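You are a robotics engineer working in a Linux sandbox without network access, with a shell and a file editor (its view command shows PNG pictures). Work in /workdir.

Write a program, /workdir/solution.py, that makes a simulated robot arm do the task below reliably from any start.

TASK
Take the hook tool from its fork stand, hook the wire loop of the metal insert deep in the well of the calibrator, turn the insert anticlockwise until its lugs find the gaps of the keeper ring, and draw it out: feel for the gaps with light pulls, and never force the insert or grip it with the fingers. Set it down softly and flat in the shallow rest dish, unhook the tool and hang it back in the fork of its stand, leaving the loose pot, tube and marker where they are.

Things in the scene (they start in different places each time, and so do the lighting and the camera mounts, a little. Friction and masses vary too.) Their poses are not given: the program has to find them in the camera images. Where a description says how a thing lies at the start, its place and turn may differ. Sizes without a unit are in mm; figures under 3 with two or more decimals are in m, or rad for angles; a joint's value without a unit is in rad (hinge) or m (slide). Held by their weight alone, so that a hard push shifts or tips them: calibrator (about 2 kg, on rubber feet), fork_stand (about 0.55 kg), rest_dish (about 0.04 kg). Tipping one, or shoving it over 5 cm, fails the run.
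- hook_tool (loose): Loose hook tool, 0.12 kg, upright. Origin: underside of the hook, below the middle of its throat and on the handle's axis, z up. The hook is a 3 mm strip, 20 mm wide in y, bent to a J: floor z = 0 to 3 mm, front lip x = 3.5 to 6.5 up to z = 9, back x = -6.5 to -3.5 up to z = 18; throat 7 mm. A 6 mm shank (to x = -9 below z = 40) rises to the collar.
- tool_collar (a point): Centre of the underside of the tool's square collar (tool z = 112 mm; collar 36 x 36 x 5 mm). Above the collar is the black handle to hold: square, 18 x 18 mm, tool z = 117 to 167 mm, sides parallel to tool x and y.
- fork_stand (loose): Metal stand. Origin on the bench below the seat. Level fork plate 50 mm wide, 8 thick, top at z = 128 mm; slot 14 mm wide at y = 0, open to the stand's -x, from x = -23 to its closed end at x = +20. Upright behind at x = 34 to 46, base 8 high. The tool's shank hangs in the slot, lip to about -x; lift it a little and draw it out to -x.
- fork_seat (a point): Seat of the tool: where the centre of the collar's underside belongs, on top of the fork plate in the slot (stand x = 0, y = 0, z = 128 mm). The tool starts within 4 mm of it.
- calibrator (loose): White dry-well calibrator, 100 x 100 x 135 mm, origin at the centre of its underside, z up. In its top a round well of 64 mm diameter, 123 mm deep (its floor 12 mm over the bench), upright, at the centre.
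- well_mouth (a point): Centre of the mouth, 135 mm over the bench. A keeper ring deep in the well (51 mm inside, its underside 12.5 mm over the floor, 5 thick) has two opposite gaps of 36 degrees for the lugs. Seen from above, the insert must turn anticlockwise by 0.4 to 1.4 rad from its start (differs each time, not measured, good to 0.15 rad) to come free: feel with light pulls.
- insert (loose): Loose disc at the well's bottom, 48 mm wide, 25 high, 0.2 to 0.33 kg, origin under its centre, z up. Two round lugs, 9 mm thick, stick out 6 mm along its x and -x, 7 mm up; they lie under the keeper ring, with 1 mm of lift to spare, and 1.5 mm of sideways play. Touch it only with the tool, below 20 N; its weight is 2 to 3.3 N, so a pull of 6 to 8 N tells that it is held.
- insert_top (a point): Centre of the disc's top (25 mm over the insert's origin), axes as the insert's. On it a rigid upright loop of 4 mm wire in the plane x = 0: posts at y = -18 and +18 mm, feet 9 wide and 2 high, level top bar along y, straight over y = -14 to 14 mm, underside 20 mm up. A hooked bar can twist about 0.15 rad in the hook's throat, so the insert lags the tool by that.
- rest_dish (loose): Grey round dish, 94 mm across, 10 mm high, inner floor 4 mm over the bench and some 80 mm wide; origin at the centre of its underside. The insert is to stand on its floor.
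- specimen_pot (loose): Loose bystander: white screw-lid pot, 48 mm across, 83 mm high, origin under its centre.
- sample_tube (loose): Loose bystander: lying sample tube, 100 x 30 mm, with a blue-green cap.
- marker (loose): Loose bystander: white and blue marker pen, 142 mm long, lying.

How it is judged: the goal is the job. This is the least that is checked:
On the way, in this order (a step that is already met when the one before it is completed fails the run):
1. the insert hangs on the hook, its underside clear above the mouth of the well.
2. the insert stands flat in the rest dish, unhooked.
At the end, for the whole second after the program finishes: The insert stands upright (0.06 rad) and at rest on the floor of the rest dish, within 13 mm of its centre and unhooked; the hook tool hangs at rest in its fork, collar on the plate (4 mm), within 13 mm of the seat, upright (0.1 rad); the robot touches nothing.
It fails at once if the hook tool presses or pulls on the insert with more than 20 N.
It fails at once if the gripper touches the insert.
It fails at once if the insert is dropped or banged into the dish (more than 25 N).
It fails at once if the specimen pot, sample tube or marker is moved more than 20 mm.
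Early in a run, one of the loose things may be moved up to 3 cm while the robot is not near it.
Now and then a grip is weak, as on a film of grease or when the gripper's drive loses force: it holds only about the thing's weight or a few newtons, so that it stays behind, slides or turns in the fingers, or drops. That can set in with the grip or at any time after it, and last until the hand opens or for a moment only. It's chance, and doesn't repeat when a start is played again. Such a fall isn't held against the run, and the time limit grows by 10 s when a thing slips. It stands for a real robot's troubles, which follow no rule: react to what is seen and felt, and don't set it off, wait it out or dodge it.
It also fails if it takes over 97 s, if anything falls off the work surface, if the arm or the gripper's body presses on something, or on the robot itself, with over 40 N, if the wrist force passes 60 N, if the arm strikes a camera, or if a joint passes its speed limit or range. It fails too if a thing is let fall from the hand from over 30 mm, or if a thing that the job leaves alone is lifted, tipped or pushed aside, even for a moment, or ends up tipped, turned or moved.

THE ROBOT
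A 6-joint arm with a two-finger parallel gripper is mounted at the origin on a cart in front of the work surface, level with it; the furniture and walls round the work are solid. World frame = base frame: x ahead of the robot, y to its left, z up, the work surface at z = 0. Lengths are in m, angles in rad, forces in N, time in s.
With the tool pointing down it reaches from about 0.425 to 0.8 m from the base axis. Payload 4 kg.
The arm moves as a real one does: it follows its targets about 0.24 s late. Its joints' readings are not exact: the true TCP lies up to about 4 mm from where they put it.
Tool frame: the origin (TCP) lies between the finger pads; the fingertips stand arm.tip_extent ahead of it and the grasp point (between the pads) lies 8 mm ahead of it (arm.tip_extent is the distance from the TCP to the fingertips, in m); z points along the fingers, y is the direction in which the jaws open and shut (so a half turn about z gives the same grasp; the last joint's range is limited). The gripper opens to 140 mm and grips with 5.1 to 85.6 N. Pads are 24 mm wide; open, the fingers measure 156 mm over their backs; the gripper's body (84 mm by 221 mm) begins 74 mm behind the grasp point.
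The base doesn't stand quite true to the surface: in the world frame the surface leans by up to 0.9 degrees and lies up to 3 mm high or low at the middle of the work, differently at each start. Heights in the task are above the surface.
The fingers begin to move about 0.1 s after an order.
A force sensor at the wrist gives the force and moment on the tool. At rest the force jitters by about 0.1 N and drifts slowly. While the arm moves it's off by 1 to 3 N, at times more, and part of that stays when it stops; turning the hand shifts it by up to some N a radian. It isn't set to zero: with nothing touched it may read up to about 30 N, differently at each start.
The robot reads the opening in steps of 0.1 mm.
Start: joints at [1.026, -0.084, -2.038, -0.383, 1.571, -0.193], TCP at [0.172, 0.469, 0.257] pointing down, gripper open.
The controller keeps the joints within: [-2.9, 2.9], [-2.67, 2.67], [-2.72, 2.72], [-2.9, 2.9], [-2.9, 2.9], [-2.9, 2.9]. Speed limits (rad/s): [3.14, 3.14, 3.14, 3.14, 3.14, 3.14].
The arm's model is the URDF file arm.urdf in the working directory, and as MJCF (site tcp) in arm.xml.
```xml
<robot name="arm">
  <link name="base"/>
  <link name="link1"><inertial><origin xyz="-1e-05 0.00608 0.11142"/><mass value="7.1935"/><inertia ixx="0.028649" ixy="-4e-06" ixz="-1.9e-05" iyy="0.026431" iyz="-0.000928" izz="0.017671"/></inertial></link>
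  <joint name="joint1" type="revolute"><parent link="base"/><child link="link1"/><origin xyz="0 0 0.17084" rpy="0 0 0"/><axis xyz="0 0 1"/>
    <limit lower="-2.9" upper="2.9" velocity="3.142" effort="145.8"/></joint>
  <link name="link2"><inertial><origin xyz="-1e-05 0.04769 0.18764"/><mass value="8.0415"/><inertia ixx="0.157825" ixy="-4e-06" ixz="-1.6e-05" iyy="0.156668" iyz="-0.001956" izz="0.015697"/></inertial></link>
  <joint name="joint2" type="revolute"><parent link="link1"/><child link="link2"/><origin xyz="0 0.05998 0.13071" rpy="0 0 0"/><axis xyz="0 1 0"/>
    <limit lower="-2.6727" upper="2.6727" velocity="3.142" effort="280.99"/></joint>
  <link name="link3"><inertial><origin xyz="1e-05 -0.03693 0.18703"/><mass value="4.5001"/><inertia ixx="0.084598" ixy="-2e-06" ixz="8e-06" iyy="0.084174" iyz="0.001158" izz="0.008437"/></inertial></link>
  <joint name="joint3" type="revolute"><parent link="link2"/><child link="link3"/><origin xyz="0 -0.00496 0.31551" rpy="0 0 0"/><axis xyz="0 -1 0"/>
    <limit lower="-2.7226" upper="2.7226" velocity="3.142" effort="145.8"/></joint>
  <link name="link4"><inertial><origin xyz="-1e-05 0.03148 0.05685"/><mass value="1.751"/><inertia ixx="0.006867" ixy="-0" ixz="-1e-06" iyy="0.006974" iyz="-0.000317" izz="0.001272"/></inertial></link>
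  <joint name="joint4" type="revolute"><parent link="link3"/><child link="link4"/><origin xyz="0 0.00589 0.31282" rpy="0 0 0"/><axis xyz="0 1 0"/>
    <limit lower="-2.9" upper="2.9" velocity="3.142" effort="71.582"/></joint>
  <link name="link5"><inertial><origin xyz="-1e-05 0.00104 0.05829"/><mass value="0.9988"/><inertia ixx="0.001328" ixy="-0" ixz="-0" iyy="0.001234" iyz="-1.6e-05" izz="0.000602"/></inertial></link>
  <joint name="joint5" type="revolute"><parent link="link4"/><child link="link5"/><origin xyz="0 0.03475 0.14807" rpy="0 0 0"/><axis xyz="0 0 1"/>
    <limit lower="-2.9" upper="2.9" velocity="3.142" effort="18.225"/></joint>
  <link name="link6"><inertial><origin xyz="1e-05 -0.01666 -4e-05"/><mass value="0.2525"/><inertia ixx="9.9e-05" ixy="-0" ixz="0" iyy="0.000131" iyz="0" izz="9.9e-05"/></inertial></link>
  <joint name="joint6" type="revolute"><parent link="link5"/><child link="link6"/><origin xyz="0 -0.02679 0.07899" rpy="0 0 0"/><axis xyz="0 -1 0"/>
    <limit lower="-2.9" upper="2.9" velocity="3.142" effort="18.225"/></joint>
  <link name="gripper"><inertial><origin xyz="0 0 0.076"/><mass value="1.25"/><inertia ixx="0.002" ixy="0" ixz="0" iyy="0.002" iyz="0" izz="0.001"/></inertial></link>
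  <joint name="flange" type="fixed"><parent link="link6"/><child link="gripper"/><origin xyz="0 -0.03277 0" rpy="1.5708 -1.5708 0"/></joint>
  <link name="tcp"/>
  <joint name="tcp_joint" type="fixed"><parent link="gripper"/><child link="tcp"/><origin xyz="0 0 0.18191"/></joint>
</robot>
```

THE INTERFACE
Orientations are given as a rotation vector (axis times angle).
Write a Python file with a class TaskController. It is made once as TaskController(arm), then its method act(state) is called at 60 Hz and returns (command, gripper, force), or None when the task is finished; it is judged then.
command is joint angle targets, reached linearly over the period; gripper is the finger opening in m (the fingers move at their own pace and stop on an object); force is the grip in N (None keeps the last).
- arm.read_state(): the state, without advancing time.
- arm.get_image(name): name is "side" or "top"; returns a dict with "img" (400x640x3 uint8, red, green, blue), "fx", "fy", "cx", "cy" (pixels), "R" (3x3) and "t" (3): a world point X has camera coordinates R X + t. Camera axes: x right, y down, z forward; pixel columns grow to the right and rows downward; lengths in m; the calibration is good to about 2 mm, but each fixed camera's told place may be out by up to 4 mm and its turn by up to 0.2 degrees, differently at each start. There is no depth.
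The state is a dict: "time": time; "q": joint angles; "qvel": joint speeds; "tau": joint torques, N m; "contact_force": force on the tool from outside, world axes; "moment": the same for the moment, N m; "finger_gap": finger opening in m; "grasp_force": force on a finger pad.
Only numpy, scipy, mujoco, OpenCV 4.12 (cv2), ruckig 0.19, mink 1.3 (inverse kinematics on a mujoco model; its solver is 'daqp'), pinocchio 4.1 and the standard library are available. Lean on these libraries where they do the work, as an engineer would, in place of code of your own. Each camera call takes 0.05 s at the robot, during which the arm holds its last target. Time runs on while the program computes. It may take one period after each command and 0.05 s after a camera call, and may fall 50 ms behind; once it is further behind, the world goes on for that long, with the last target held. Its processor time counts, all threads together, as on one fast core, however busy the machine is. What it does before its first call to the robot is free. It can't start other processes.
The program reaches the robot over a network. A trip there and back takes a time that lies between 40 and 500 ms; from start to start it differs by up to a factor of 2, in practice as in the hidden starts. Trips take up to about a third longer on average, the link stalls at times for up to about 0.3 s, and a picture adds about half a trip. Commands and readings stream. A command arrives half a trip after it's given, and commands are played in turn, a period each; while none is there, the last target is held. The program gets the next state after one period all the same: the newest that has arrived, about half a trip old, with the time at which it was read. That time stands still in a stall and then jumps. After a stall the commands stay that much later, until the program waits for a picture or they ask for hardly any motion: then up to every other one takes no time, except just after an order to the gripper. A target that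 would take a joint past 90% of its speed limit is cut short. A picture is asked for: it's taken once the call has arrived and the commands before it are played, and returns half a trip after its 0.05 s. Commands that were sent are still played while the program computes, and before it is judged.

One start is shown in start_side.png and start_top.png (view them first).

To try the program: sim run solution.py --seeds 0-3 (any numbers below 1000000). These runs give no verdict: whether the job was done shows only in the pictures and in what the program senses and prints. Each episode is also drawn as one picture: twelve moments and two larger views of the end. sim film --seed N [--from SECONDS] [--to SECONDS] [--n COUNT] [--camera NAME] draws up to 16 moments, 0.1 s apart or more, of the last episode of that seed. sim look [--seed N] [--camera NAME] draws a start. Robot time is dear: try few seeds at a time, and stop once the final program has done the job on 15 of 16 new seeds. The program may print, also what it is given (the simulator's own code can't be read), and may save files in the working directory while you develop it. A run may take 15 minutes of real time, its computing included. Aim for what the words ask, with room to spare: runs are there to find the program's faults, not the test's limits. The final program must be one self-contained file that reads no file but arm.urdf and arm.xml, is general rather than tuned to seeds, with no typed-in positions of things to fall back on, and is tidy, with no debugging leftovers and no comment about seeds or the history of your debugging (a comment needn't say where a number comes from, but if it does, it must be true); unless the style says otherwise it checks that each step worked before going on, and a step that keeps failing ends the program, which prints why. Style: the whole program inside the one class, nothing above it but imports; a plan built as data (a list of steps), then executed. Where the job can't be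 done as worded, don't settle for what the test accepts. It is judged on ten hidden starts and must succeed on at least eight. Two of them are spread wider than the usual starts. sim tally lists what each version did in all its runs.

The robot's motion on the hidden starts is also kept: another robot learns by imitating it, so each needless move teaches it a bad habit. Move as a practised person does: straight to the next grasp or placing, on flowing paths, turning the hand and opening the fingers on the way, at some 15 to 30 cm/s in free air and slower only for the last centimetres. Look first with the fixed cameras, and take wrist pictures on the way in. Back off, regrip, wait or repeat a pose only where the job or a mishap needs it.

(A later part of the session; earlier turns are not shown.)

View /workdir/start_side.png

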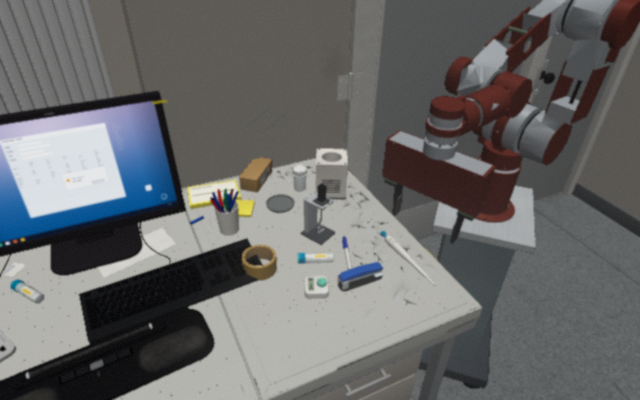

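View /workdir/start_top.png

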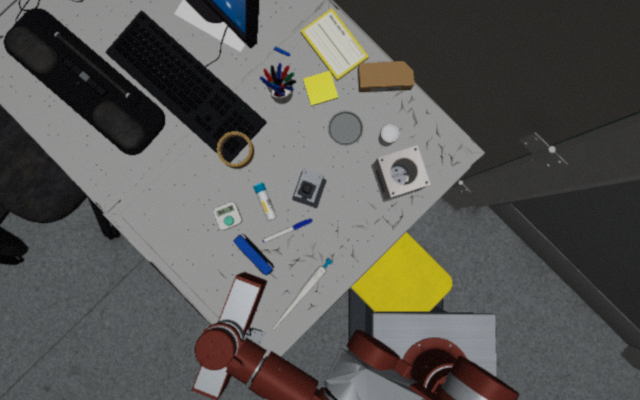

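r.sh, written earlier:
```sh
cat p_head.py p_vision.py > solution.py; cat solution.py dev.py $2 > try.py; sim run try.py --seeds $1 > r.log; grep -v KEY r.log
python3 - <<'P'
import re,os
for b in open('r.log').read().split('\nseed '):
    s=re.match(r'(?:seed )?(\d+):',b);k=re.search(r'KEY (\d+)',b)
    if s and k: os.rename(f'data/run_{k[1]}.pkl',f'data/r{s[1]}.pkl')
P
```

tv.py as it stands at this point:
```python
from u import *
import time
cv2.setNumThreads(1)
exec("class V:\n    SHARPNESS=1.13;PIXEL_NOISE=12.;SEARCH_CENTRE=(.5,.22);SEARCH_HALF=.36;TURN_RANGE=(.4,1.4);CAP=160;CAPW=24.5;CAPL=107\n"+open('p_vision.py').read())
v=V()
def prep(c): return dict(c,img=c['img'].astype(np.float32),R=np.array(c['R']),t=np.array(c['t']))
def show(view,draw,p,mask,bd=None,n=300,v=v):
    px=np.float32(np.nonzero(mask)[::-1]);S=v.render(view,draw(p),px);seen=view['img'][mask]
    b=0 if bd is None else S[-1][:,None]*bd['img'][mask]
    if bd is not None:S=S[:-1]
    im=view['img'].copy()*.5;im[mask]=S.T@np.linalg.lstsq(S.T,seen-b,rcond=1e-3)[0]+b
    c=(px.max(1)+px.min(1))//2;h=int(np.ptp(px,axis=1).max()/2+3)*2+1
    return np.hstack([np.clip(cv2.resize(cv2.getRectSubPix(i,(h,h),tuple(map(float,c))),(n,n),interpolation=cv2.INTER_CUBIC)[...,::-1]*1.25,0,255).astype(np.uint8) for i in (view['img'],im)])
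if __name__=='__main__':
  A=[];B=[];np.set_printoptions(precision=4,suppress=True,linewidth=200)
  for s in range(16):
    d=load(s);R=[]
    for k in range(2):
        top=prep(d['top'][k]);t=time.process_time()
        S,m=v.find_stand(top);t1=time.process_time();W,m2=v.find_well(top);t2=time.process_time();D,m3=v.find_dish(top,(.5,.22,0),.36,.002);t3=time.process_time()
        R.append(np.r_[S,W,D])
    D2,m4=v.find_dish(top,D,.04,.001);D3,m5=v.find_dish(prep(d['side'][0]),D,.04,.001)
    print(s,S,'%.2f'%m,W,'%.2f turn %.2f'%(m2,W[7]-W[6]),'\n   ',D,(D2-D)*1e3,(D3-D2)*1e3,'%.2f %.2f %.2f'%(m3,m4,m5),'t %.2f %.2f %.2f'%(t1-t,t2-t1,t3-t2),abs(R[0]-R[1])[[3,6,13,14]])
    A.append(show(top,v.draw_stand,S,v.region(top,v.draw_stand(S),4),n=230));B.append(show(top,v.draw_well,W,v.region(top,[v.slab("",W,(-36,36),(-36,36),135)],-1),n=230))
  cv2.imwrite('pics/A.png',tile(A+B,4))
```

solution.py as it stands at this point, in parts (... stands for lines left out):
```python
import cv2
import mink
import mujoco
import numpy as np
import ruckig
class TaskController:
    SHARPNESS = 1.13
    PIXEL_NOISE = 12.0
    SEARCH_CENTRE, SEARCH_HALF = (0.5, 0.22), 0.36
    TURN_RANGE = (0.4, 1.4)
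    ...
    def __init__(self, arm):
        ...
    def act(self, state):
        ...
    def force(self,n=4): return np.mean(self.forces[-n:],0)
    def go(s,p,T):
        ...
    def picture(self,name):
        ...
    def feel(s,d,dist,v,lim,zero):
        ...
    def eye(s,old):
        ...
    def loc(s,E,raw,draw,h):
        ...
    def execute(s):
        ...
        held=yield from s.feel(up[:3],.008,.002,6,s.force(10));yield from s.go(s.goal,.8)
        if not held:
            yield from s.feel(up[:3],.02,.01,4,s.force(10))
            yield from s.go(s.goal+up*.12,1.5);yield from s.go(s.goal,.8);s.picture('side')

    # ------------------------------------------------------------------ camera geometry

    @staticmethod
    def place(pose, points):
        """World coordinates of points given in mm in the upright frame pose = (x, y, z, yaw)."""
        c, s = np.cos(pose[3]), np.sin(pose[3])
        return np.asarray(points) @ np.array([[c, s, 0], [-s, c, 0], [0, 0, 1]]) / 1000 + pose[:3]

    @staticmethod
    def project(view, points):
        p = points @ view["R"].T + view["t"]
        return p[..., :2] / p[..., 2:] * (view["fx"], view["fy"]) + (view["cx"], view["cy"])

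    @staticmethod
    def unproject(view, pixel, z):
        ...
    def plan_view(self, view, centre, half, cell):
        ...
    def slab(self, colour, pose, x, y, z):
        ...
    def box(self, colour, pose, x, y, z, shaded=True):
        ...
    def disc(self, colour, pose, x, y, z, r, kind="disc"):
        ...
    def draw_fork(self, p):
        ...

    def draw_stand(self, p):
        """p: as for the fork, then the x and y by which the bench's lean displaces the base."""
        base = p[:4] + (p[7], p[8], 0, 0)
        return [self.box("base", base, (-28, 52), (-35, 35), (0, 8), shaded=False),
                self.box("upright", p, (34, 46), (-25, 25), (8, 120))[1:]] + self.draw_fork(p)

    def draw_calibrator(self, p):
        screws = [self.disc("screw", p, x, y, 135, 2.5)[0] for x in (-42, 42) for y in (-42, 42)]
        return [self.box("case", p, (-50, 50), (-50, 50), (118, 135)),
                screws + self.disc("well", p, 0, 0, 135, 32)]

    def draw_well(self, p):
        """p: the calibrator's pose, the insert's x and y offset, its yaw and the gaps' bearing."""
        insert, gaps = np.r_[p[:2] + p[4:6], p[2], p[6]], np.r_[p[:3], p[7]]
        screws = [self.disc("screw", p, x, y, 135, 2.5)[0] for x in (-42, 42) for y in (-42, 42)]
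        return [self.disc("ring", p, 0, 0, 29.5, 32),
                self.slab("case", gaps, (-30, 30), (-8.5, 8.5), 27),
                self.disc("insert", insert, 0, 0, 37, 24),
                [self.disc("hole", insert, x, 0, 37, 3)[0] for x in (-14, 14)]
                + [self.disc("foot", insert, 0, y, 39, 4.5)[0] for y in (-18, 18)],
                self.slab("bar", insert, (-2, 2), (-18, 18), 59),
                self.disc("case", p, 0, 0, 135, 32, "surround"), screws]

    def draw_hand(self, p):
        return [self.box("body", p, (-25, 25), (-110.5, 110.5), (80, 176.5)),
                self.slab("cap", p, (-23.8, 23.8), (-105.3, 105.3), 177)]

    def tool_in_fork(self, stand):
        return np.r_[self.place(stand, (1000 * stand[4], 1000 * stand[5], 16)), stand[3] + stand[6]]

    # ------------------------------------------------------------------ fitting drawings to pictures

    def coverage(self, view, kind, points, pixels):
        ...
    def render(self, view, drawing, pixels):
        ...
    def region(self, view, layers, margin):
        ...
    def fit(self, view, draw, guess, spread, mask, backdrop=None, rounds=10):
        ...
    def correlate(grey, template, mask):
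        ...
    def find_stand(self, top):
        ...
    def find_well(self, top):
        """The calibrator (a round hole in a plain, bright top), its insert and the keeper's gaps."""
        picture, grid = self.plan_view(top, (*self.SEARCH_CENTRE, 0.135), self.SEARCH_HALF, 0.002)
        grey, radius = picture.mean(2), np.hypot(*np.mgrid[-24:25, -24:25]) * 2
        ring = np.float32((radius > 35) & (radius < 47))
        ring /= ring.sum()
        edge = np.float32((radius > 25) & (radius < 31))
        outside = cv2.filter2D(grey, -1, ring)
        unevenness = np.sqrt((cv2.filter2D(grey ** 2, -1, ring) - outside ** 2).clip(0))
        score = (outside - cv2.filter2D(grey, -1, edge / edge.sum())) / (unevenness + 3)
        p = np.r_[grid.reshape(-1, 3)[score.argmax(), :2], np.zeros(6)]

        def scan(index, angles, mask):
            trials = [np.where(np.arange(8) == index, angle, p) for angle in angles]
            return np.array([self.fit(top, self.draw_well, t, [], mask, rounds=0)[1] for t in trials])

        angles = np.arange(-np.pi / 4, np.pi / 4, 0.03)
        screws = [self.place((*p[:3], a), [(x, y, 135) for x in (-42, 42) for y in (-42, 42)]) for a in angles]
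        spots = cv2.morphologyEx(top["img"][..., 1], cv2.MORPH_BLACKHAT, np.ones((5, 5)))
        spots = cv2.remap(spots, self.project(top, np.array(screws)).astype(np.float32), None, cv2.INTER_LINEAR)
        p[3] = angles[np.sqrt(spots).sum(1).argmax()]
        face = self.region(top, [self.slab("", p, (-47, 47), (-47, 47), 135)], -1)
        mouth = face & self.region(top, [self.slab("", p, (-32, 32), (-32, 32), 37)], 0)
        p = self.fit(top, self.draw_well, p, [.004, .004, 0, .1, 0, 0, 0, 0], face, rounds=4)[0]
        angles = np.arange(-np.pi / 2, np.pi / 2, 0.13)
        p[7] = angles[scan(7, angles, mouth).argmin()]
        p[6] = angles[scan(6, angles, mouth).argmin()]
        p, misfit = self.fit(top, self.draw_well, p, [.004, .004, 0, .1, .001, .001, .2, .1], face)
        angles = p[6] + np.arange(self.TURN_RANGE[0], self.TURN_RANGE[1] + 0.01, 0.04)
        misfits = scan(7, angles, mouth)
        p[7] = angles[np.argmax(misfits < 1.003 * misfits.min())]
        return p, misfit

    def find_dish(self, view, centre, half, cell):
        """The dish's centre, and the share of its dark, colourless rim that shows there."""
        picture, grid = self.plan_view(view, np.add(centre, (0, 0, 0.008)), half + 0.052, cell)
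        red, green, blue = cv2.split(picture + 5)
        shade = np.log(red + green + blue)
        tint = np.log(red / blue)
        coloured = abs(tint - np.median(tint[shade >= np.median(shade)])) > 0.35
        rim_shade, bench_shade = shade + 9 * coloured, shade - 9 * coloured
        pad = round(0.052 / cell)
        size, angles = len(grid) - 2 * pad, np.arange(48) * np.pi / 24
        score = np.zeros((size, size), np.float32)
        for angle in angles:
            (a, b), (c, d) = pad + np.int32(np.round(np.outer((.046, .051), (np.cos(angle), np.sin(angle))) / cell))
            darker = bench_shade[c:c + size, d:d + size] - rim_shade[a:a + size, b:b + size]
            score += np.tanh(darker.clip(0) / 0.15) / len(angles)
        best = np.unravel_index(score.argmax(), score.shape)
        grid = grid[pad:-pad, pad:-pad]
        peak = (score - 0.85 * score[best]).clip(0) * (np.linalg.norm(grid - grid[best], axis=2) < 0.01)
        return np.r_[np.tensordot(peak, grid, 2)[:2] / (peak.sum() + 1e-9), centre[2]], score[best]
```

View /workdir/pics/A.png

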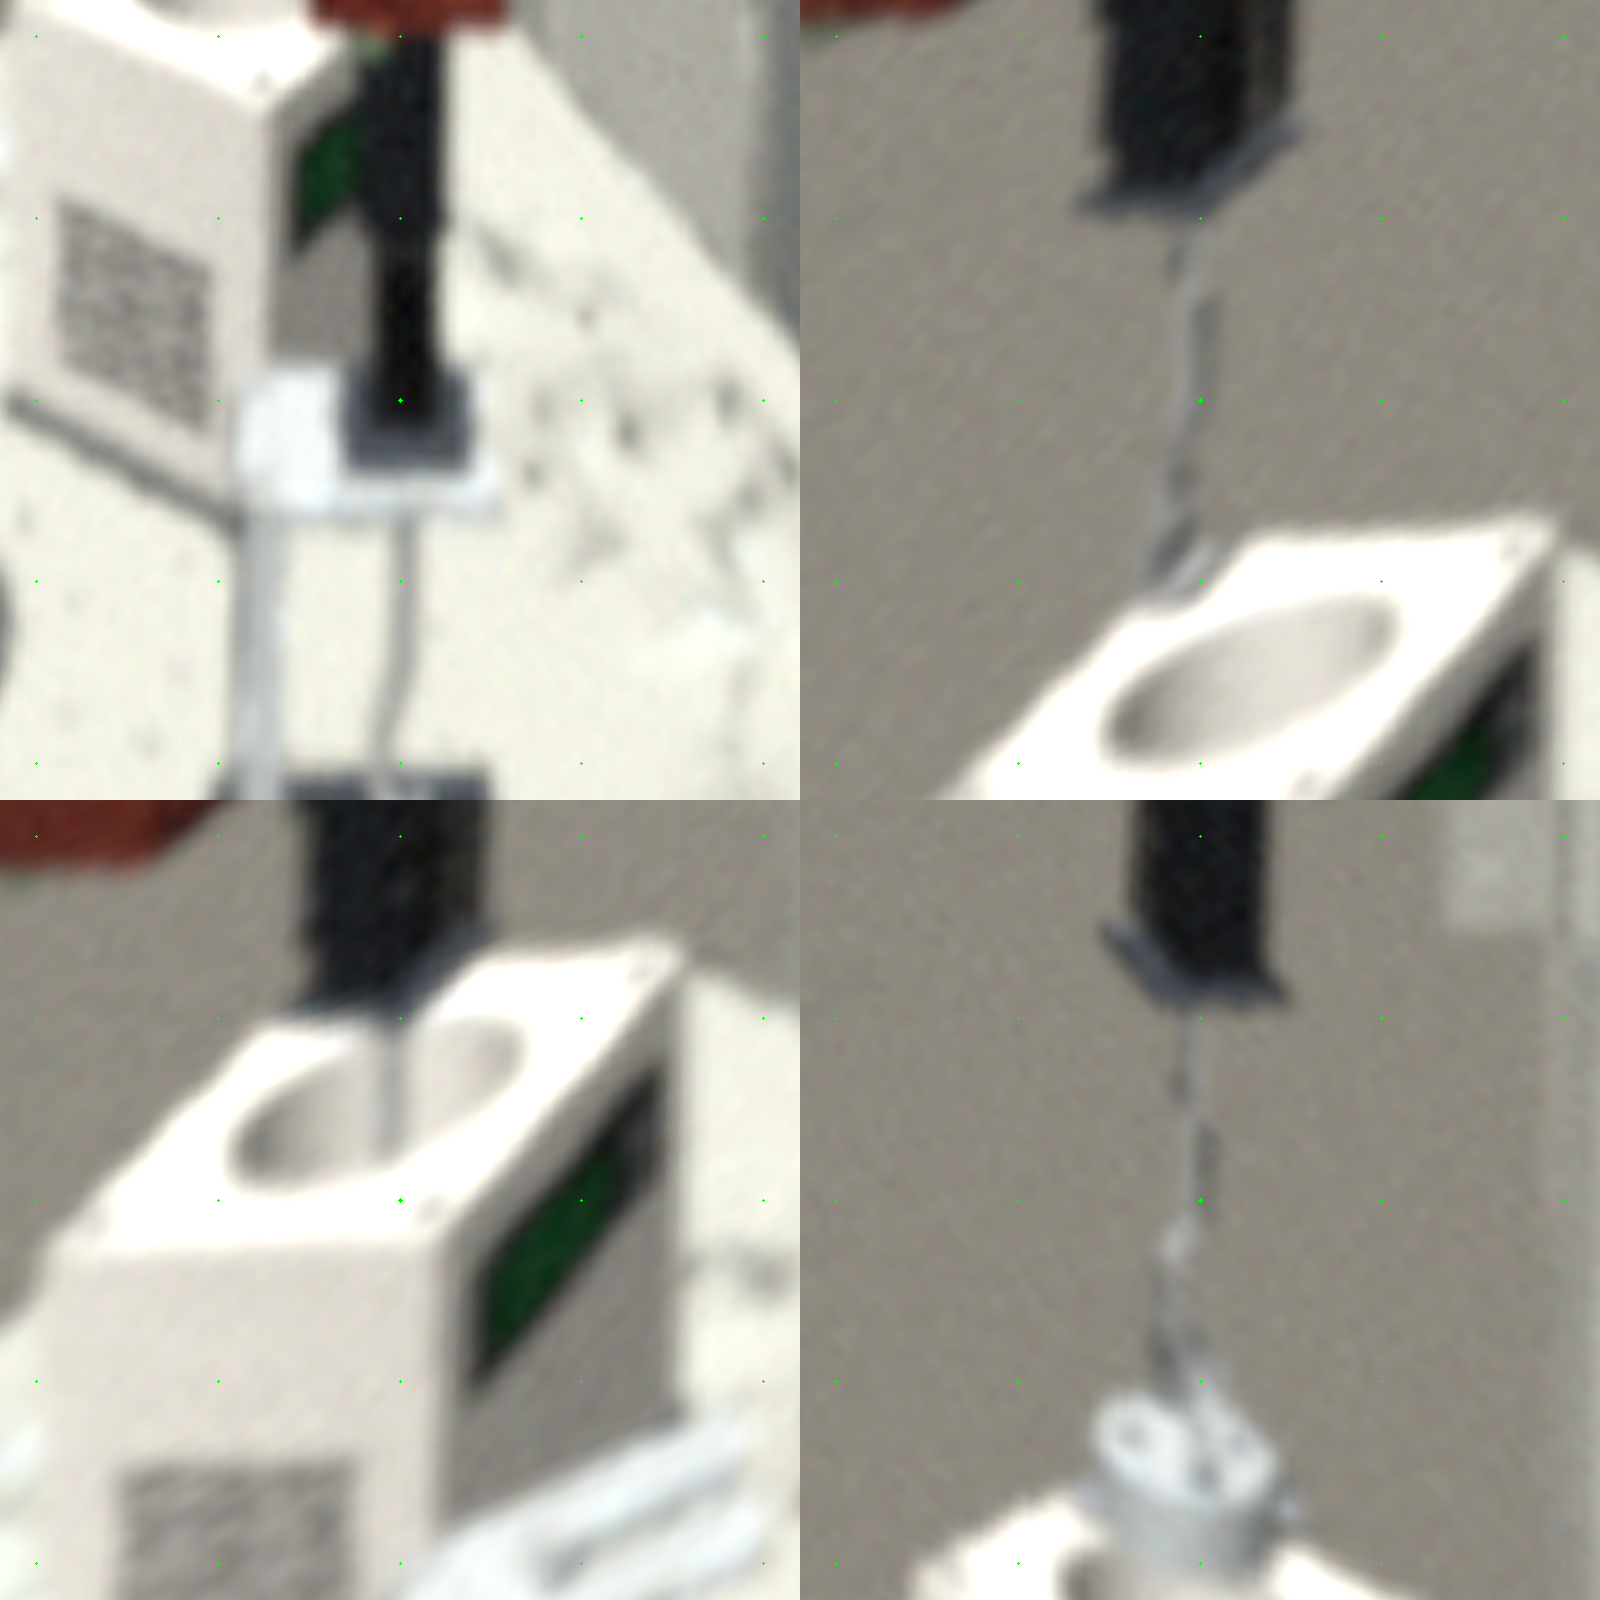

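```bash
cd /workdir; python3 - <<'E'
s=open('p_vision.py').read()
a=s.index("    def draw_calibrator");b=s.index("    def draw_well")
s=s[:a]+'''    def draw_top_face(self, p):
        return [self.disc("case", p, 0, 0, 135, 32, "surround"),
                [self.disc("screw", p, x, y, 135, 2.5)[0] for x in (-42, 42) for y in (-42, 42)]]

    def draw_calibrator(self, p):
        rim = [(32 * np.cos(a), 32 * np.sin(a)) for a in np.linspace(0, 2 * np.pi, 13)]
        wall = [(i, "quad", self.place(np.r_[p[:3], 0], [(*b, 80), (*a, 80), (*a, 150), (*b, 150)]))
                for i, (a, b) in enumerate(zip(rim, rim[1:]))]
        return [wall, *self.draw_top_face(p), self.box("case", p, (-50, 50), (-50, 50), (118, 135))[1:]]

'''+s[b:]
s=s.replace('''        screws = [self.disc("screw", p, x, y, 135, 2.5)[0] for x in (-42, 42) for y in (-42, 42)]
        return [self.disc("ring"''','''        return [self.disc("ring"''').replace('''self.disc("case", p, 0, 0, 135, 32, "surround"), screws]''','*self.draw_top_face(p)]')
a=s.index("        angles = p[6] + np.arange(self.TURN");b=s.index("    def find_dish")
s=s[:a]+'''        misfits = scan(7, p[6] + self.TURNS, mouth)
        return p, misfit, self.TURNS[np.argsort(misfits * (1 + 0.02 * self.TURNS))]

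'''+s[b:]
s=s.replace('''"""The calibrator (a round hole in a plain, bright top), its insert and the keeper's gaps."""''','''"""The calibrator (a round hole in a plain, bright top) with its insert, the misfit, and
        the turns that may free the insert, the likeliest first."""''')
s=s.replace('''    def tool_in_fork''','''    def draw_grip(self, p):
        """p: the hand's pose, then the tool's offset along the hand's x and z."""
        tool = self.at(p, 1000 * p[4], 0, 1000 * p[5])
        return [self.box("collar", tool, (-18, 18), (-18, 18), (112, 117), shaded=False),
                self.box("black", tool, (-9, 9), (-9, 9), (117, 167), shaded=False),
                self.box("black", p, (-12, 12), (-17, 17), (-19, 30), shaded=False)]

    def tool_in_fork''')
s=s.replace('''    @staticmethod
    def project''','''    def at(self, pose, x, y, z):
        """The pose moved by so many mm along its own axes."""
        return np.r_[self.place(pose, (x, y, z)), pose[3]]

    def picture(self, name):
        view = self.arm.get_image(name)
        return dict(view, name=name, img=np.float32(view["img"]), R=np.array(view["R"]), t=np.array(view["t"]))

    def aligned(self, view):
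        """The view with its camera shifted so that it agrees with the arm's readings."""
        return dict(view, t=view["t"] + view["R"] @ self.camera_error[view["name"]])

    @staticmethod
    def project''')
s+='''
    # ------------------------------------------------------------------ keeping track of the things

    def align_cameras(self):
        """Take both pictures and measure each camera's error on the resting hand."""
        views = {name: self.picture(name) for name in ("top", "side")}
        for name, spread in (("top", [.006, .006, 0, .01]), ("side", [.006, 0, .006, 0])):
            view, p = views[name], self.goal + np.r_[self.camera_error[name], 0]
            for _ in range(2):
                ends = [self.box("", p, (-25, 25), y, (90, 177)) for y in ((-110, -70), (70, 110))]
                wrist = [self.box("", p, (-33, 33), (-33, 33), (177, 300))]
                mask = self.region(view, ends, 4) & ~self.region(view, wrist, 1)
                p, misfit = self.fit(view, self.draw_hand, p, spread, mask, self.first[name])
            if misfit < self.MAX_MISFIT:
                self.camera_error[name] = (p - self.goal)[:3]
        return views

    def locate(self, surveyed, draw, side):
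        """A surveyed thing in the arm's frame: triangulated, and followed if it has been moved."""
        top, before, now = map(self.aligned, (self.first["top"], self.first["side"], side))
        lift, fixed = np.array([0, 0, 0.133]), [0] * (len(surveyed) - 4)
        pixel = self.project(self.first["top"], surveyed[:3] + lift)

        def refine(view, p, spread):
            for _ in range(2):
                p = self.fit(view, draw, p, spread + fixed, inside(view, p), rounds=5)[0]
            return p

        def inside(view, p):
            return self.region(view, draw(p)[-3:], -1)

        pose = np.r_[self.unproject(top, pixel, lift[2]) - lift, surveyed[3:]]
        was = refine(before, pose, [.002, 0, .005, 0])
        pose[:3] = self.unproject(top, pixel, lift[2] + was[2]) - lift

        mask, reach = np.uint8(inside(before, was)), 16
        x, y, w, h = cv2.boundingRect(mask)
        costs = cv2.matchTemplate(now["img"][y - reach:y + h + reach, x - reach:x + w + reach],
                                  before["img"][y:y + h, x:x + w], cv2.TM_SQDIFF, mask=mask[y:y + h, x:x + w])
        pixel = self.project(now, was[:3] + lift) + cv2.minMaxLoc(costs)[2] - reach
        guess = np.r_[self.unproject(now, pixel, lift[2] + was[2]) - lift, was[3:]]
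        moved = refine(now, guess, [.004, .004, 0, .05])
        if np.linalg.norm((moved - was)[:2]) > 0.003:
            pose += moved - refine(before, was, [.004, .004, 0, .05])
        return pose

    def track_dish(self, views):
        """Update the dish's place from the first view that shows enough of it; False if none does."""
        around = np.r_[(self.surveyed["dish"] - self.camera_error["top"])[:2], self.dish[2]]
        for name, enough in (("top", 0.42), ("side", 0.6)):
            centre, rim = self.find_dish(self.aligned(views[name]), around, 0.036, 0.001)
            if rim > enough:
                self.dish = centre
                return True
        return False

    def empty_scene(self, side):
        """The side picture from above the stand, with the hand and the tool painted out."""
        view, image = self.aligned(side), side["img"].copy()
        hand = self.region(view, [self.box("", self.goal, (-50, 30), (-115, 115), (60, 300)),
                                  self.box("", self.goal, (-15, 15), (-45, 45), (-20, 60))], 3)
        image[hand] = self.first["side"]["img"][hand]
        tool = self.region(view, self.draw_fork(self.stand)[1:], 2)
        return {"img": np.float32(cv2.inpaint(np.uint8(image), np.uint8(tool), 2, cv2.INPAINT_TELEA))}

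    def measure_slide(self, side):
        """How far (mm) the collar has slid down from where it was last known to be held."""
        view = self.aligned(side)
        plate = self.draw_fork(self.stand)[:1]

        def draw(p):
            return plate + self.draw_grip(p)

        mask = self.region(view, [self.box("", self.goal, (-20, 20), (-18, 18), (-75, -5))], 2)
        trials = [np.r_[self.goal, 0, -depth / 1000] for depth in self.GRIP_HEIGHT + np.arange(-3, 45, 3)]
        guess = min(trials, key=lambda p: self.fit(view, draw, p, [], mask, self.backdrop, rounds=0)[1])
        p, misfit = self.fit(view, draw, guess, [.001, 0, 0, 0, .003, .003], mask, self.backdrop, rounds=4)
        print('slide', (p - np.r_[self.goal, 0, -self.GRIP_HEIGHT / 1000]) * 1000, misfit)  #DBG
        return -1000 * p[5] - self.reach
'''
s=s.replace("            if misfit < self.MAX_MISFIT:","            print(name, (p - self.goal) * 1000, round(misfit, 2))  #DBG\n            if misfit < self.MAX_MISFIT:")
s=s.replace("        if np.linalg.norm((moved","        print('locate', pose[:4] * 1000, (was - pose)[:3] * 1000, 'moved', (moved - was)[:4] * 1000)  #DBG\n        if np.linalg.norm((moved")
s=s.replace("            if rim > enough","            print('dish', name, (centre - around) * 1000, round(rim, 2))  #DBG\n            if rim > enough")
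open('p_vision.py','w').write(s)
E
cat > p_head.py <<'E'
from collections import Counter, deque

import cv2
import mink
import mujoco
import numpy as np
import ruckig


class TaskController:
    """Draws the insert out of the calibrator with the hook tool and sets it in the rest dish.

    A pose is (x, y, z, yaw) in m and rad. Sizes of things and offsets from a pose are in mm.
    The tool is held with its lip towards the hand's -x. Each step of the plan is a generator
    that yields once per control period and raises Setback when its check fails.
    """

    PERIOD = 1 / 60
    MAX_TRIES = 3
    TRAVEL, CARRY, NEAR = 0.28, 0.2, 0.08            # m/s
    GRIP_FORCE, OPENING = 60.0, 0.05                 # N, m
    GRIP_HEIGHT = 142.0                              # mm from the hook's underside up to the TCP
    SENSOR_HEIGHT = 182.0                            # mm from the TCP up to the force sensor
    UNDER_BAR, ON_BAR = 31.5, 42.0                   # mm from the insert's underside up to the hook's
    BESIDE_BAR = 15.0                                # mm from the bar to the hook's axis, to pass it
    HELD_PULL = 5.0                                  # N; the arm's lag adds a few more
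    TWIST_LAG = 0.11                                 # rad by which the insert trails the tool
    TURNS = np.arange(0.28, 1.57, 0.04)              # rad; turns that may free the insert

    SEARCH_CENTRE, SEARCH_HALF = (0.5, 0.22), 0.36   # m; the part of the bench within reach
    SHARPNESS = 1.13                                 # steepness of an edge in a picture, 1/pixel
    PIXEL_NOISE = 12.0                               # grey levels
    MAX_MISFIT = 0.5

    class Setback(Exception):
        """A step's check failed. resume names the step to go on from; None ends the program."""

        def __init__(self, why, resume=None):
            super().__init__(why)
            self.resume = resume

    def __init__(self, arm):
        cv2.setNumThreads(1)
        self.arm = arm
        model = mujoco.MjModel.from_xml_path("arm.xml")
        self.commanded, self.measured = mink.Configuration(model), mink.Configuration(model)
        self.tcp_task = mink.FrameTask("tcp", "site", position_cost=1, orientation_cost=1)
        self.state = self.hand = self.goal = None    # newest state; measured and commanded TCP pose
        self.opening = self.OPENING
        self.loads, self.unloaded = deque(maxlen=12), np.zeros(3)
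        self.reach = self.GRIP_HEIGHT                # mm from the TCP down to the hook's underside
        self.camera_error = {"top": np.zeros(3), "side": np.zeros(3)}
        self.first, self.surveyed, self.backdrop = {}, {}, None
        self.stand = self.insert = self.dish = None  # in the frame of the arm's readings
        self.dish_confirmed = False
        self.turns, self.turned = [], 0.0            # turns yet to try; the insert's turn so far
        self.plan = [
            ("survey", self.survey),
            ("go to the tool", self.go_to_tool),
            ("take the tool", self.take_tool),
            ("go to the well", self.go_to_well),
            ("enter the well", self.enter_well),
            ("hook the loop", self.hook_loop),
            ("find the gaps", self.find_gaps),
            ("draw the insert out", self.draw_out),
            ("set the insert down", self.set_down),
            ("unhook", self.unhook),
            ("hang the tool up", self.hang_tool),
            ("let go", self.let_go),
        ]
        self.script = self.execute()

    def execute(self):
        names, failures, index = [name for name, _ in self.plan], Counter(), 0
        while index < len(self.plan):
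            name, step = self.plan[index]
            print('== %.1f' % self.state['time'], name)  #DBG
            try:
                yield from step()
                index += 1
            except self.Setback as setback:
                failures[name] += 1
                if setback.resume is None or failures[name] >= self.MAX_TRIES:
                    print(f"Stopped at '{name}': {setback}.")
                    return
                print(f"'{name}': {setback}; going on from '{setback.resume}'.")
                index = names.index(setback.resume)
        print("Done: the insert stands in the dish and the tool hangs in its fork.")

    def act(self, state):
        self.sense(state)
        try:
            next(self.script)
        except StopIteration:
            return None
        rotation = mink.SO3.from_rpy_radians(np.pi, 0, self.goal[3])
        self.tcp_task.set_target(mink.SE3.from_rotation_and_translation(rotation, self.goal[:3]))
        for _ in range(2):
            self.commanded.integrate_inplace(mink.solve_ik(self.commanded, [self.tcp_task], 1, "daqp", 1e-9), 1)
        return self.commanded.q, self.opening, self.GRIP_FORCE

    # ------------------------------------------------------------------ the steps

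    def survey(self):
        self.first = {name: self.picture(name) for name in ("top", "side")}
        top = self.first["top"]
        stand, stand_misfit = self.find_stand(top)
        well, well_misfit, self.turns = self.find_well(top)
        dish, rim = self.find_dish(top, (*self.SEARCH_CENTRE, 0), self.SEARCH_HALF, 0.002)
        self.surveyed = {"stand": stand, "well": well, "dish": dish}
        print(np.array([stand_misfit, well_misfit, rim]), well[3:7], self.turns[:5])  #DBG
        for name, found in (("stand", stand_misfit < 0.3), ("well", well_misfit < 0.35), ("dish", rim > 0.35)):
            if not found:
                raise self.Setback(f"the {name} is not to be seen", "survey")
        yield

    def go_to_tool(self):
        above = self.holding(self.tool_in_fork(self.surveyed["stand"]), 0, 0, 68)
        yield from self.move((above, self.TRAVEL, 0))
        yield from self.settle(1.5)
        views = self.align_cameras()
        self.stand = self.locate(self.surveyed["stand"], self.draw_fork, views["side"])
        self.backdrop = self.empty_scene(views["side"])
        self.dish = np.r_[(self.surveyed["dish"] - self.camera_error["top"])[:2], self.stand[2]]
        self.track_dish(views)

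    def take_tool(self):
        self.reach = self.GRIP_HEIGHT
        tool = self.tool_in_fork(self.stand)
        grasp = self.holding(tool, 0, 0, 0)
        yield from self.open_fingers(self.OPENING)
        yield from self.move((np.r_[grasp[:2], self.goal[2], grasp[3]], self.CARRY, 6), (grasp, self.CARRY, 0))
        yield from self.settle(2)
        if not (yield from self.close_fingers()):
            raise self.Setback("the fingers have no firm hold of the handle", "take the tool")
        yield from self.move((self.holding(tool, 0, 0, 12), self.NEAR, 0))
        if (yield from self.look_at_grip()) > 5:
            raise self.Setback("the tool stayed behind", "take the tool")

    def go_to_well(self):
        well = self.surveyed["well"]
        insert = self.insert_in_well(well) - np.r_[self.camera_error["top"][:2], -self.stand[2], 0]
        yield from self.move((self.holding(self.stand, -46, 0, 45), 0.15, 14),
                             (self.holding(self.stand, -46, 0, 175), self.TRAVEL, 25),
                             (self.holding(insert, self.BESIDE_BAR, 0, 170), self.TRAVEL, 0))
        yield from self.settle(1.5)
        views = self.align_cameras()
        found = self.locate(well, self.draw_calibrator, views["side"])
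        self.insert = self.insert_in_well(found) + (0, 0, 0, found[3] - well[3] + self.turned)
        yield from self.look_at_grip(views)

    def enter_well(self):
        self.tare()
        entry = self.holding(self.insert, self.BESIDE_BAR, 0, self.UNDER_BAR)
        blocked = yield from self.move((np.r_[entry[:2], self.goal[2], entry[3]], self.CARRY, 8),
                                       (self.at(entry, 0, 0, 20), self.CARRY, 3), (entry, 0.03, 0),
                                       until=lambda: self.load()[2] > 5)
        if blocked:
            yield from self.move((self.at(self.hand, 0, 0, 10), self.NEAR, 0))
            raise self.Setback("the hook met something on its way down")
        yield from self.settle(1.5)

    def hook_loop(self):
        self.tare()

        def at_bar():
            return self.load(2)[0] > 0.35

        yield from self.move((self.holding(self.insert, 3, 0, self.UNDER_BAR), 0.025, 0), until=at_bar)
        if not (yield from self.feel((-1, 0, 0), 12, 6, at_bar)):
            raise self.Setback("the hook did not meet the loop")
        print('bar x', (self.hand - self.holding(self.insert, -1.5, 0, self.UNDER_BAR)) * 1000)  #DBG
        yield from self.move((self.at(self.goal, 1, 0, 6), 0.025, 0))
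        if not (yield from self.feel((0, 0, 1), 12, 4, lambda: self.load()[2] < -1.7, comply=True)):
            raise self.Setback("the hook did not catch the bar")
        print('bar z', (self.hand - self.holding(self.insert, 0, 0, self.ON_BAR)) * 1000)  #DBG
        self.insert = self.at(self.goal, 0, 0, -self.reach - self.ON_BAR)

    def find_gaps(self):
        """Turn the insert, resting on the floor, to the likeliest turns and try a light pull at each."""
        while len(self.turns):
            change = self.turns[0] - self.turned
            self.turned += change
            self.insert = np.r_[self.goal[:2], self.insert[2], self.insert[3] + change]
            slack = self.holding(self.insert, 0, 0, self.ON_BAR - 1.3)
            yield from self.move((np.r_[slack[:3], self.goal[3]], 0.02, 0),
                                 (slack + (0, 0, 0, np.sign(change) * self.TWIST_LAG), 0.14, 0), comply=True)
            yield from self.settle(1.5, comply=True)
            print('turned', self.turned, self.load(12))  #DBG
            self.unloaded[2] += self.load(12)[2]
            if not (yield from self.feel((0, 0, 1), 7, 4, lambda: self.load()[2] < -self.HELD_PULL, comply=True)):
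                break
            self.turns = self.turns[abs(self.turns - self.turned) > 0.14]
        else:
            yield from self.move((self.holding(self.insert, 0, 0, self.ON_BAR - 2), 0.02, 0))
            raise self.Setback("the keeper holds the insert at every turn")
        yield from self.move((self.at(self.goal, 0, 0, 6), 0.015, 0), comply=True)
        if (yield from self.look_at_grip()) > 5:
            raise self.Setback("the tool slid in the fingers")
        print('weight', self.load(12))  #DBG
        if self.load(12)[2] > -1:
            raise self.Setback("the insert does not hang on the hook")

    def draw_out(self):
        start, dish = self.goal.copy(), np.r_[self.dish, self.goal[3]]
        clear = np.r_[start[:2], self.holding(self.insert, 0, 0, self.ON_BAR + 165)[2], start[3]]
        snagged = yield from self.move((self.at(start, 0, 0, 8), 0.03, 1), (clear, self.CARRY, 20),
                                       (np.r_[dish[:2], clear[2:]], self.CARRY, 25),
                                       (self.holding(dish, 0, 0, self.ON_BAR + 40), self.CARRY, 0),
                                       until=lambda: self.load()[2] < -10)
        if snagged:
            raise self.Setback("the insert caught on its way out")
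        yield from self.look_at_grip()
        print('weight', self.load(12))  #DBG

    def set_down(self):
        dish = np.r_[self.dish, self.goal[3]]
        yield from self.move((self.holding(dish, 0, 0, self.ON_BAR + 11), self.NEAR, 0))
        hanging = self.load(12)[2]
        if not (yield from self.feel((0, 0, -1), 16, 9, lambda: self.load(6)[2] > hanging + 1.4)):
            raise self.Setback("the dish did not take the insert's weight")
        print('landed', (self.hand - self.holding(dish, 0, 0, self.ON_BAR + 4)) * 1000, hanging)  #DBG
        self.insert = self.at(self.goal, 0, 0, 0.5 - self.reach - self.ON_BAR)

    def unhook(self):
        yield from self.move((self.holding(self.insert, 0, 0, self.UNDER_BAR), 0.03, 1),
                             (self.holding(self.insert, self.BESIDE_BAR + 3, 0, self.UNDER_BAR), 0.04, 3),
                             (self.holding(self.insert, self.BESIDE_BAR + 3, 0, 60), self.NEAR, 0))
        yield from self.settle(3)
        print('unhooked', self.load(12))  #DBG

    def hang_tool(self):
        high = self.holding(self.stand, -48, 0, 175)
        blocked = yield from self.move((np.r_[self.goal[:2], high[2], self.goal[3]], self.TRAVEL, 25),
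                                       (high, self.TRAVEL, 15),
                                       (self.holding(self.stand, -48, 0, 55), self.TRAVEL, 25),
                                       (self.holding(self.stand, 0, 0, 35), self.NEAR, 6),
                                       (self.holding(self.stand, 0, 0, 20), 0.04, 0),
                                       until=lambda: self.load()[2] > 7)
        yield from self.settle(3)
        self.tare()
        if not (yield from self.feel((0, 0, -1), 12, 6, lambda: self.load()[2] > 1.5)):
            raise self.Setback("the collar did not come to rest on the fork")
        print('seated', blocked, (self.hand - self.holding(self.stand, 0, 0, 16)) * 1000)  #DBG

    def let_go(self):
        yield from self.open_fingers(self.OPENING)
        yield from self.move((self.at(self.goal, 0, 0, 75), self.CARRY, 0))
        yield from self.settle(10)
        side = self.aligned(self.picture("side"))
        guess = np.r_[self.stand[:4], 0, 0, 0]
        mask = self.region(side, self.draw_fork(guess), -1)
        p, misfit = self.fit(side, self.draw_fork, guess, [.003, .003, 0, 0, .005, .002, 0], mask)
        print('final', (p - guess) * 1000, misfit)  #DBG
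        if misfit > self.MAX_MISFIT or abs(p[4]) > 0.01:
            raise self.Setback("the tool is not seen on its seat")

    # ------------------------------------------------------------------ the grip

    def holding(self, pose, x, y, z):
        """The hand's pose that puts the hook's underside at (x, y, z) mm from a pose."""
        return self.at(pose, x, y, z + self.reach)

    def insert_in_well(self, well):
        return np.r_[well[:2] + well[4:6], well[2] + 0.012, well[6]]

    def firm_grip(self):
        return 0.015 < self.state["finger_gap"] < 0.021 and self.state["grasp_force"] > 0.6 * self.GRIP_FORCE

    def close_fingers(self):
        self.opening = 0.0
        return (yield from self.wait(1.5, self.firm_grip))

    def open_fingers(self, opening):
        self.opening = opening
        if not (yield from self.wait(2, lambda: self.state["finger_gap"] > 0.8 * opening)):
            raise self.Setback("the fingers do not open")

    def look_at_grip(self, views=None):
        """See how far (mm) the tool has slid in the fingers, and allow for it from now on."""
        if views is None:
            yield from self.settle(1.5)
            views = {"side": self.picture("side")}
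        if self.insert is not None and not self.dish_confirmed:
            self.dish_confirmed = self.track_dish({"top": views.get("top") or self.picture("top"), **views})
        slide = self.measure_slide(views["side"])
        if abs(slide) > 3:
            self.reach += slide
        return slide

    # ------------------------------------------------------------------ moving and feeling

    def sense(self, state):
        self.state = state
        self.measured.update(state["q"])
        frame = self.measured.get_transform_frame_to_world("tcp", "site")
        self.hand = np.r_[frame.translation(), frame.rotation().compute_yaw_radians()]
        if self.goal is None:
            self.goal = self.hand.copy()
            self.commanded.update(state["q"])
        # Sideways forces on the hook show far more cleanly in the moment than in the force.
        moment = frame.rotation().inverse().apply(np.asarray(state["moment"]))
        lever = (self.SENSOR_HEIGHT + self.GRIP_HEIGHT) / 1000
        self.loads.append((moment[1] / lever, moment[0] / lever, state["contact_force"][2]))

    def load(self, samples=4):
        """The force on the hook since the last tare: along the hand's x, to its left, and up."""
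        return np.mean(list(self.loads)[-samples:], 0) - self.unloaded

    def tare(self):
        self.unloaded = self.unloaded + self.load(8)

    def give_way(self):
        """Drift sideways with any force on the hook, so that it centres itself on the insert."""
        push = self.load()[:2]
        speed = np.clip(0.7 * (push - push.clip(-0.4, 0.4)), -4, 4)
        self.goal = self.at(self.goal, *speed * self.PERIOD, 0)

    @staticmethod
    def length(change):
        """The length of a change of pose, a radian counting as 0.2 m."""
        return max(np.linalg.norm(change[:3]), 0.2 * np.linalg.norm(change[3:]), 1e-6)

    def wait(self, seconds, until, comply=False):
        for _ in range(round(seconds / self.PERIOD)):
            if until():
                return True
            if comply:
                self.give_way()
            yield
        return False

    def settle(self, within, comply=False):
        """Wait until the hand is within so many mm of its goal."""
        yield from self.wait(1.5, lambda: self.length(self.goal - self.hand) < within / 1000, comply)

    def profile(self, length, speed):
        """The distance covered after each period of a jerk-limited move from rest to rest."""
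        request, path = ruckig.InputParameter(1), ruckig.Trajectory(1)
        request.current_position, request.target_position = [0], [length]
        request.max_velocity, request.max_acceleration, request.max_jerk = [speed], [0.8], [5.0]
        ruckig.Ruckig(1).calculate(request, path)
        times = np.arange(0, path.duration + self.PERIOD, self.PERIOD)
        return np.array([path.at_time(min(t, path.duration))[0][0] for t in times])

    def move(self, *legs, until=None, comply=False):
        """Follow straight legs (pose, speed, blend), each starting blend mm before the last one ends.

        Stops where the hand is, and returns True, if until() comes true on the way.
        """
        steps, start, begin = np.zeros((0, len(self.goal))), self.goal, 0
        for pose, speed, blend in legs:
            length = self.length(pose - start)
            covered = self.profile(length, speed)
            end = begin + len(covered) - 1
            steps = np.pad(steps, ((0, max(0, end - len(steps))), (0, 0)))
            steps[begin:end] += np.outer(np.diff(covered) / length, pose - start)
            start, begin = pose, begin + np.argmax(covered > length - blend / 1000 - 1e-9)
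        for step in steps:
            if until and until():
                self.goal = self.hand.copy()
                return True
            self.goal = self.goal + step
            if comply:
                self.give_way()
            yield
        return False

    def feel(self, direction, distance, speed, until, comply=False):
        """Creep up to distance mm at speed mm/s along a direction of the hand; True if until() came true.

        The goal never runs far ahead of the hand, which bounds the force when the link stalls.
        """
        axis = 1000 * (self.at(self.goal, *direction) - self.goal)
        end, lead = self.goal @ axis + distance / 1000, 0.5 * speed / 1000
        for _ in range(round((2 * distance / speed + 2) / self.PERIOD)):
            ahead = (self.goal - self.hand) @ axis
            if until():
                self.goal = self.goal - ahead * axis
                return True
            if self.hand @ axis > end - 0.0012:
                break
            if ahead < lead:
                self.goal = self.goal + axis * min(speed / 1000 * self.PERIOD, end - self.goal @ axis)
            if comply:
                self.give_way()
            yield
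        return False

E
sed -i 's/^cat p_head.py p_vision.py > solution.py; cat solution.py dev.py/cat p_head.py p_vision.py | grep -v "#DBG" > solution.py; cat p_head.py p_vision.py dev.py/' r.sh; sh r.sh 0-3
```

```text
seed 0: ran (37.13 s, 0.7 s of it while the program computed)
  peaks (forces smoothed over 0.04 s; joint_speed as a share of its limit): {'wrist_N': 4.59, 'joint_speed': 0.28}
  printed:
    == 0.0 survey
    [0.08 0.11 0.95] [-0.34 -0.    0.   -0.4 ] [1.28 1.24 1.32 1.2  1.36]
    == 0.9 go to the tool
    top [ 1.57  0.96  0.   -4.  ] 0.21
    side [-1.49  0.   -4.58  0.  ] 0.18
    locate [495.82 195.42  -1.71 289.39] [-1.41  0.16  0.  ] moved [-0.01  0.07  0.   -8.8 ]
    dish top [0.33 0.05 0.  ] 0.95
    == 3.4 take the tool
    slide [-1.26  0.    0.    0.    0.4  -2.18] 0.11456211045754729
    == 5.8 go to the well
    top [ 2.36 -0.12  0.   -2.15] 0.16
    side [-0.13  0.   -5.39  0.  ] 0.23
    locate [ 625.55  122.9    -2.69 -343.19] [-1.78  0.41  0.  ] moved [-0.06  0.18 -0.    2.14]
    dish top [  3.01 -17.14   0.  ] 0.94
    slide [-1.53  0.    0.    0.    2.59 -0.62] 0.1457921831612822
    == 8.8 enter the well
    == 11.1 hook the loop
    bar x [ 0.87 -0.42  0.05 -0.01]
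    bar z [-0.04 -0.18  1.41  0.03]
    == 15.2 find the gaps
    turned 1.2799999999999996 [ 0.24 -0.54  0.45]
    slide [-1.73  0.    0.    0.   -0.65 -0.34] 0.09570953433522476
    weight [ 0.19 -0.48 -2.52]
    == 20.8 draw the insert out
    slide [-1.78  0.    0.    0.   -1.42 -0.92] 0.12665549479874494
    weight [ 0.3  -0.49 -2.17]
    == 25.3 set the insert down
    landed [0.45 0.24 2.03 0.04] -2.067297008865438
    == 27.5 unhook
    unhooked [ 0.19 -0.47  0.44]
    == 29.4 hang the tool up
    seated False [0.35 0.11 0.39 0.11]
    == 34.3 let go
    final [-3.36 -0.56  0.    0.    2.19 -1.33  0.  ] 0.1078547701132485
    Done: the insert stands in the dish and the tool hangs in its fork.
seed 1: stopped at 24.39 s: the arm or the gripper's body pressed on something with over 40 N (gripper body/arm wrist3 on tall_cupboard_c1) (24.39 s, 0.73 s of it while the program computed)
  peaks (forces smoothed over 0.04 s; joint_speed as a share of its limit): {'wrist_N': 43.02, 'joint_speed': 0.33}
  printed:
    == 0.0 survey
    [0.1  0.08 0.87] [ 0.31 -0.   -0.    0.32] [0.8  0.84 0.76 0.88 0.72]
    == 1.0 go to the tool
    top [-3.36  4.52  0.   -2.15] 0.11
    side [-1.78  0.    3.44  0.  ] 0.23
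    locate [ 511.52   90.19   -2.41 -296.84] [-2.56  0.42 -0.  ] moved [ 0.11 -0.88  0.   65.33]
    dish top [ 23.02 -10.02   0.  ] 0.78
    == 3.9 take the tool
    slide [-0.94  0.    0.    0.   -0.17 -0.76] 0.11871865852876023
    == 6.7 go to the well
    top [-2.76  3.14  0.   -6.36] 0.12
    side [-1.24  0.    3.3   0.  ] 0.15
    locate [580.53 271.63  -3.24 312.97] [-0.51  0.11 -0.  ] moved [ 0.05  0.09 -0.   -3.31]
    dish top [ 22.57 -10.34   0.  ] 0.83
    slide [-1.45  0.    0.    0.    0.74 -2.14] 0.17471582301224242
    == 9.8 enter the well
    == 12.3 hook the loop
    bar x [1.98 0.69 0.09 0.05]
    bar z [ 1.2   0.31  0.78 -0.17]
    == 16.3 find the gaps
    turned 0.7999999999999998 [-0.42  0.18  0.38]
    slide [-1.96  0.    0.    0.    1.11  0.74] 0.10291409289547274
    weight [-0.1   0.17 -2.91]
    == 21.4 draw the insert out
seed 2: ran (37.69 s, 0.73 s of it while the program computed)
  peaks (forces smoothed over 0.04 s; joint_speed as a share of its limit): {'wrist_N': 7.87, 'joint_speed': 0.26}
  printed:
    == 0.0 survey
    [0.08 0.14 0.92] [-0.29 -0.    0.   -0.32] [0.88 0.92 0.84 0.8  0.96]
    == 1.1 go to the tool
    top [ 1.96  1.14  0.   -2.92] 0.21
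    side [ 5.24  0.   -4.24  0.  ] 0.14
    locate [450.81 291.59  -4.64 374.35] [0.11 0.01 0.  ] moved [ 0.09 -0.08 -0.   22.66]
    dish top [15.97 10.    0.  ] 0.93
    == 3.3 take the tool
    slide [-0.57  0.    0.    0.    0.42 -2.18] 0.19424014751146756
    == 6.1 go to the well
    top [ 2.78  0.46  0.   -2.73] 0.15
    side [ 5.53  0.   -4.15  0.  ] 0.21
    locate [ 559.98  126.81   -6.48 -285.99] [-0.46  0.84  0.  ] moved [ -0.32   0.25  -0.   -12.  ]
    dish top [16.01 10.04  0.  ] 0.92
    slide [-0.31  0.    0.    0.    1.04 -0.5 ] 0.12696722026121807
    == 9.3 enter the well
    == 11.9 hook the loop
    bar x [ 0.19 -0.09  0.06 -0.04]
    bar z [-0.64  0.09  1.18  0.03]
    == 16.2 find the gaps
    turned 0.8799999999999997 [-0.03 -0.13 -0.32]
    slide [ 0.49  0.    0.    0.   -0.72 -0.83] 0.11559193102897816
    weight [-0.03  0.01 -2.54]
    == 21.5 draw the insert out
    slide [0.08 0.   0.   0.   0.68 0.  ] 0.12740787236856874
    weight [ 0.05  0.02 -2.74]
    == 25.4 set the insert down
    landed [ 0.48  0.12  0.65 -0.01] -2.084206527402978
    == 27.7 unhook
    unhooked [-0.01  0.01  0.6 ]
    == 29.5 hang the tool up
    seated False [0.57 0.26 0.26 0.01]
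    == 34.6 let go
    final [-0.42  1.4   0.    0.    1.53 -6.05  0.  ] 0.09694863129432678
    Done: the insert stands in the dish and the tool hangs in its fork.
seed 3: ran (34.92 s, 0.74 s of it while the program computed)
  peaks (forces smoothed over 0.04 s; joint_speed as a share of its limit): {'wrist_N': 5.65, 'joint_speed': 0.53}
  printed:
    == 0.0 survey
    [0.09 0.1  0.85] [0.06 0.   0.   0.07] [0.84 0.8  0.88 0.76 0.72]
    == 0.9 go to the tool
    top [-1.04 -2.14  0.    0.19] 0.29
    side [-1.39  0.    5.56  0.  ] 0.2
    locate [ 442.15  333.84   -5.32 -177.81] [-0.62 -0.11  0.  ] moved [  0.09   0.21  -0.   -17.2 ]
    dish top [21.9  -8.15  0.  ] 0.88
    == 3.0 take the tool
    slide [-0.89  0.    0.    0.   -0.24  0.29] 0.10695528278390994
    == 5.5 go to the well
    top [ 0.5  -1.62  0.   -1.72] 0.13
    side [-1.35  0.    6.32  0.  ] 0.19
    locate [546.94 139.31  -5.47  59.16] [-0.13  0.7   0.  ] moved [ -0.09   0.03   0.   -11.91]
    dish top [22.08 -8.8   0.  ] 0.78
    slide [-0.7   0.    0.    0.    1.   -2.29] 0.1838063957853111
    == 8.8 enter the well
    == 11.0 hook the loop
    bar x [1.18 0.08 0.09 0.01]
    bar z [ 0.39  0.04  1.73 -0.01]
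    == 15.3 find the gaps
    turned 0.8399999999999997 [-0.02 -0.12  0.13]
    slide [-0.48  0.    0.    0.   -3.85 -1.27] 0.08500714665914008
    weight [-0.14 -0.08 -3.42]
    == 20.3 draw the insert out
    slide [-1.47  0.    0.    0.   -1.26  0.04] 0.11021705306558163
    weight [-0.06 -0.09 -3.02]
    == 23.9 set the insert down
    landed [0.55 0.18 2.65 0.03] -2.365294052120551
    == 25.7 unhook
    unhooked [-0.13 -0.03  0.14]
    == 27.4 hang the tool up
    seated False [0.33 0.18 0.39 0.04]
    == 32.2 let go
    final [-0.31  0.49  0.    0.   -0.36  3.92  0.  ] 0.17337284399307337
    Done: the insert stands in the dish and the tool hangs in its fork.
seed 0 drawn, picture: /workdir/pics/film_22_0.png
seed 1 drawn, picture: /workdir/pics/film_22_1.png
seed 2 drawn, picture: /workdir/pics/film_22_2.png
seed 3 drawn, picture: /workdir/pics/film_22_3.png
4 run
```

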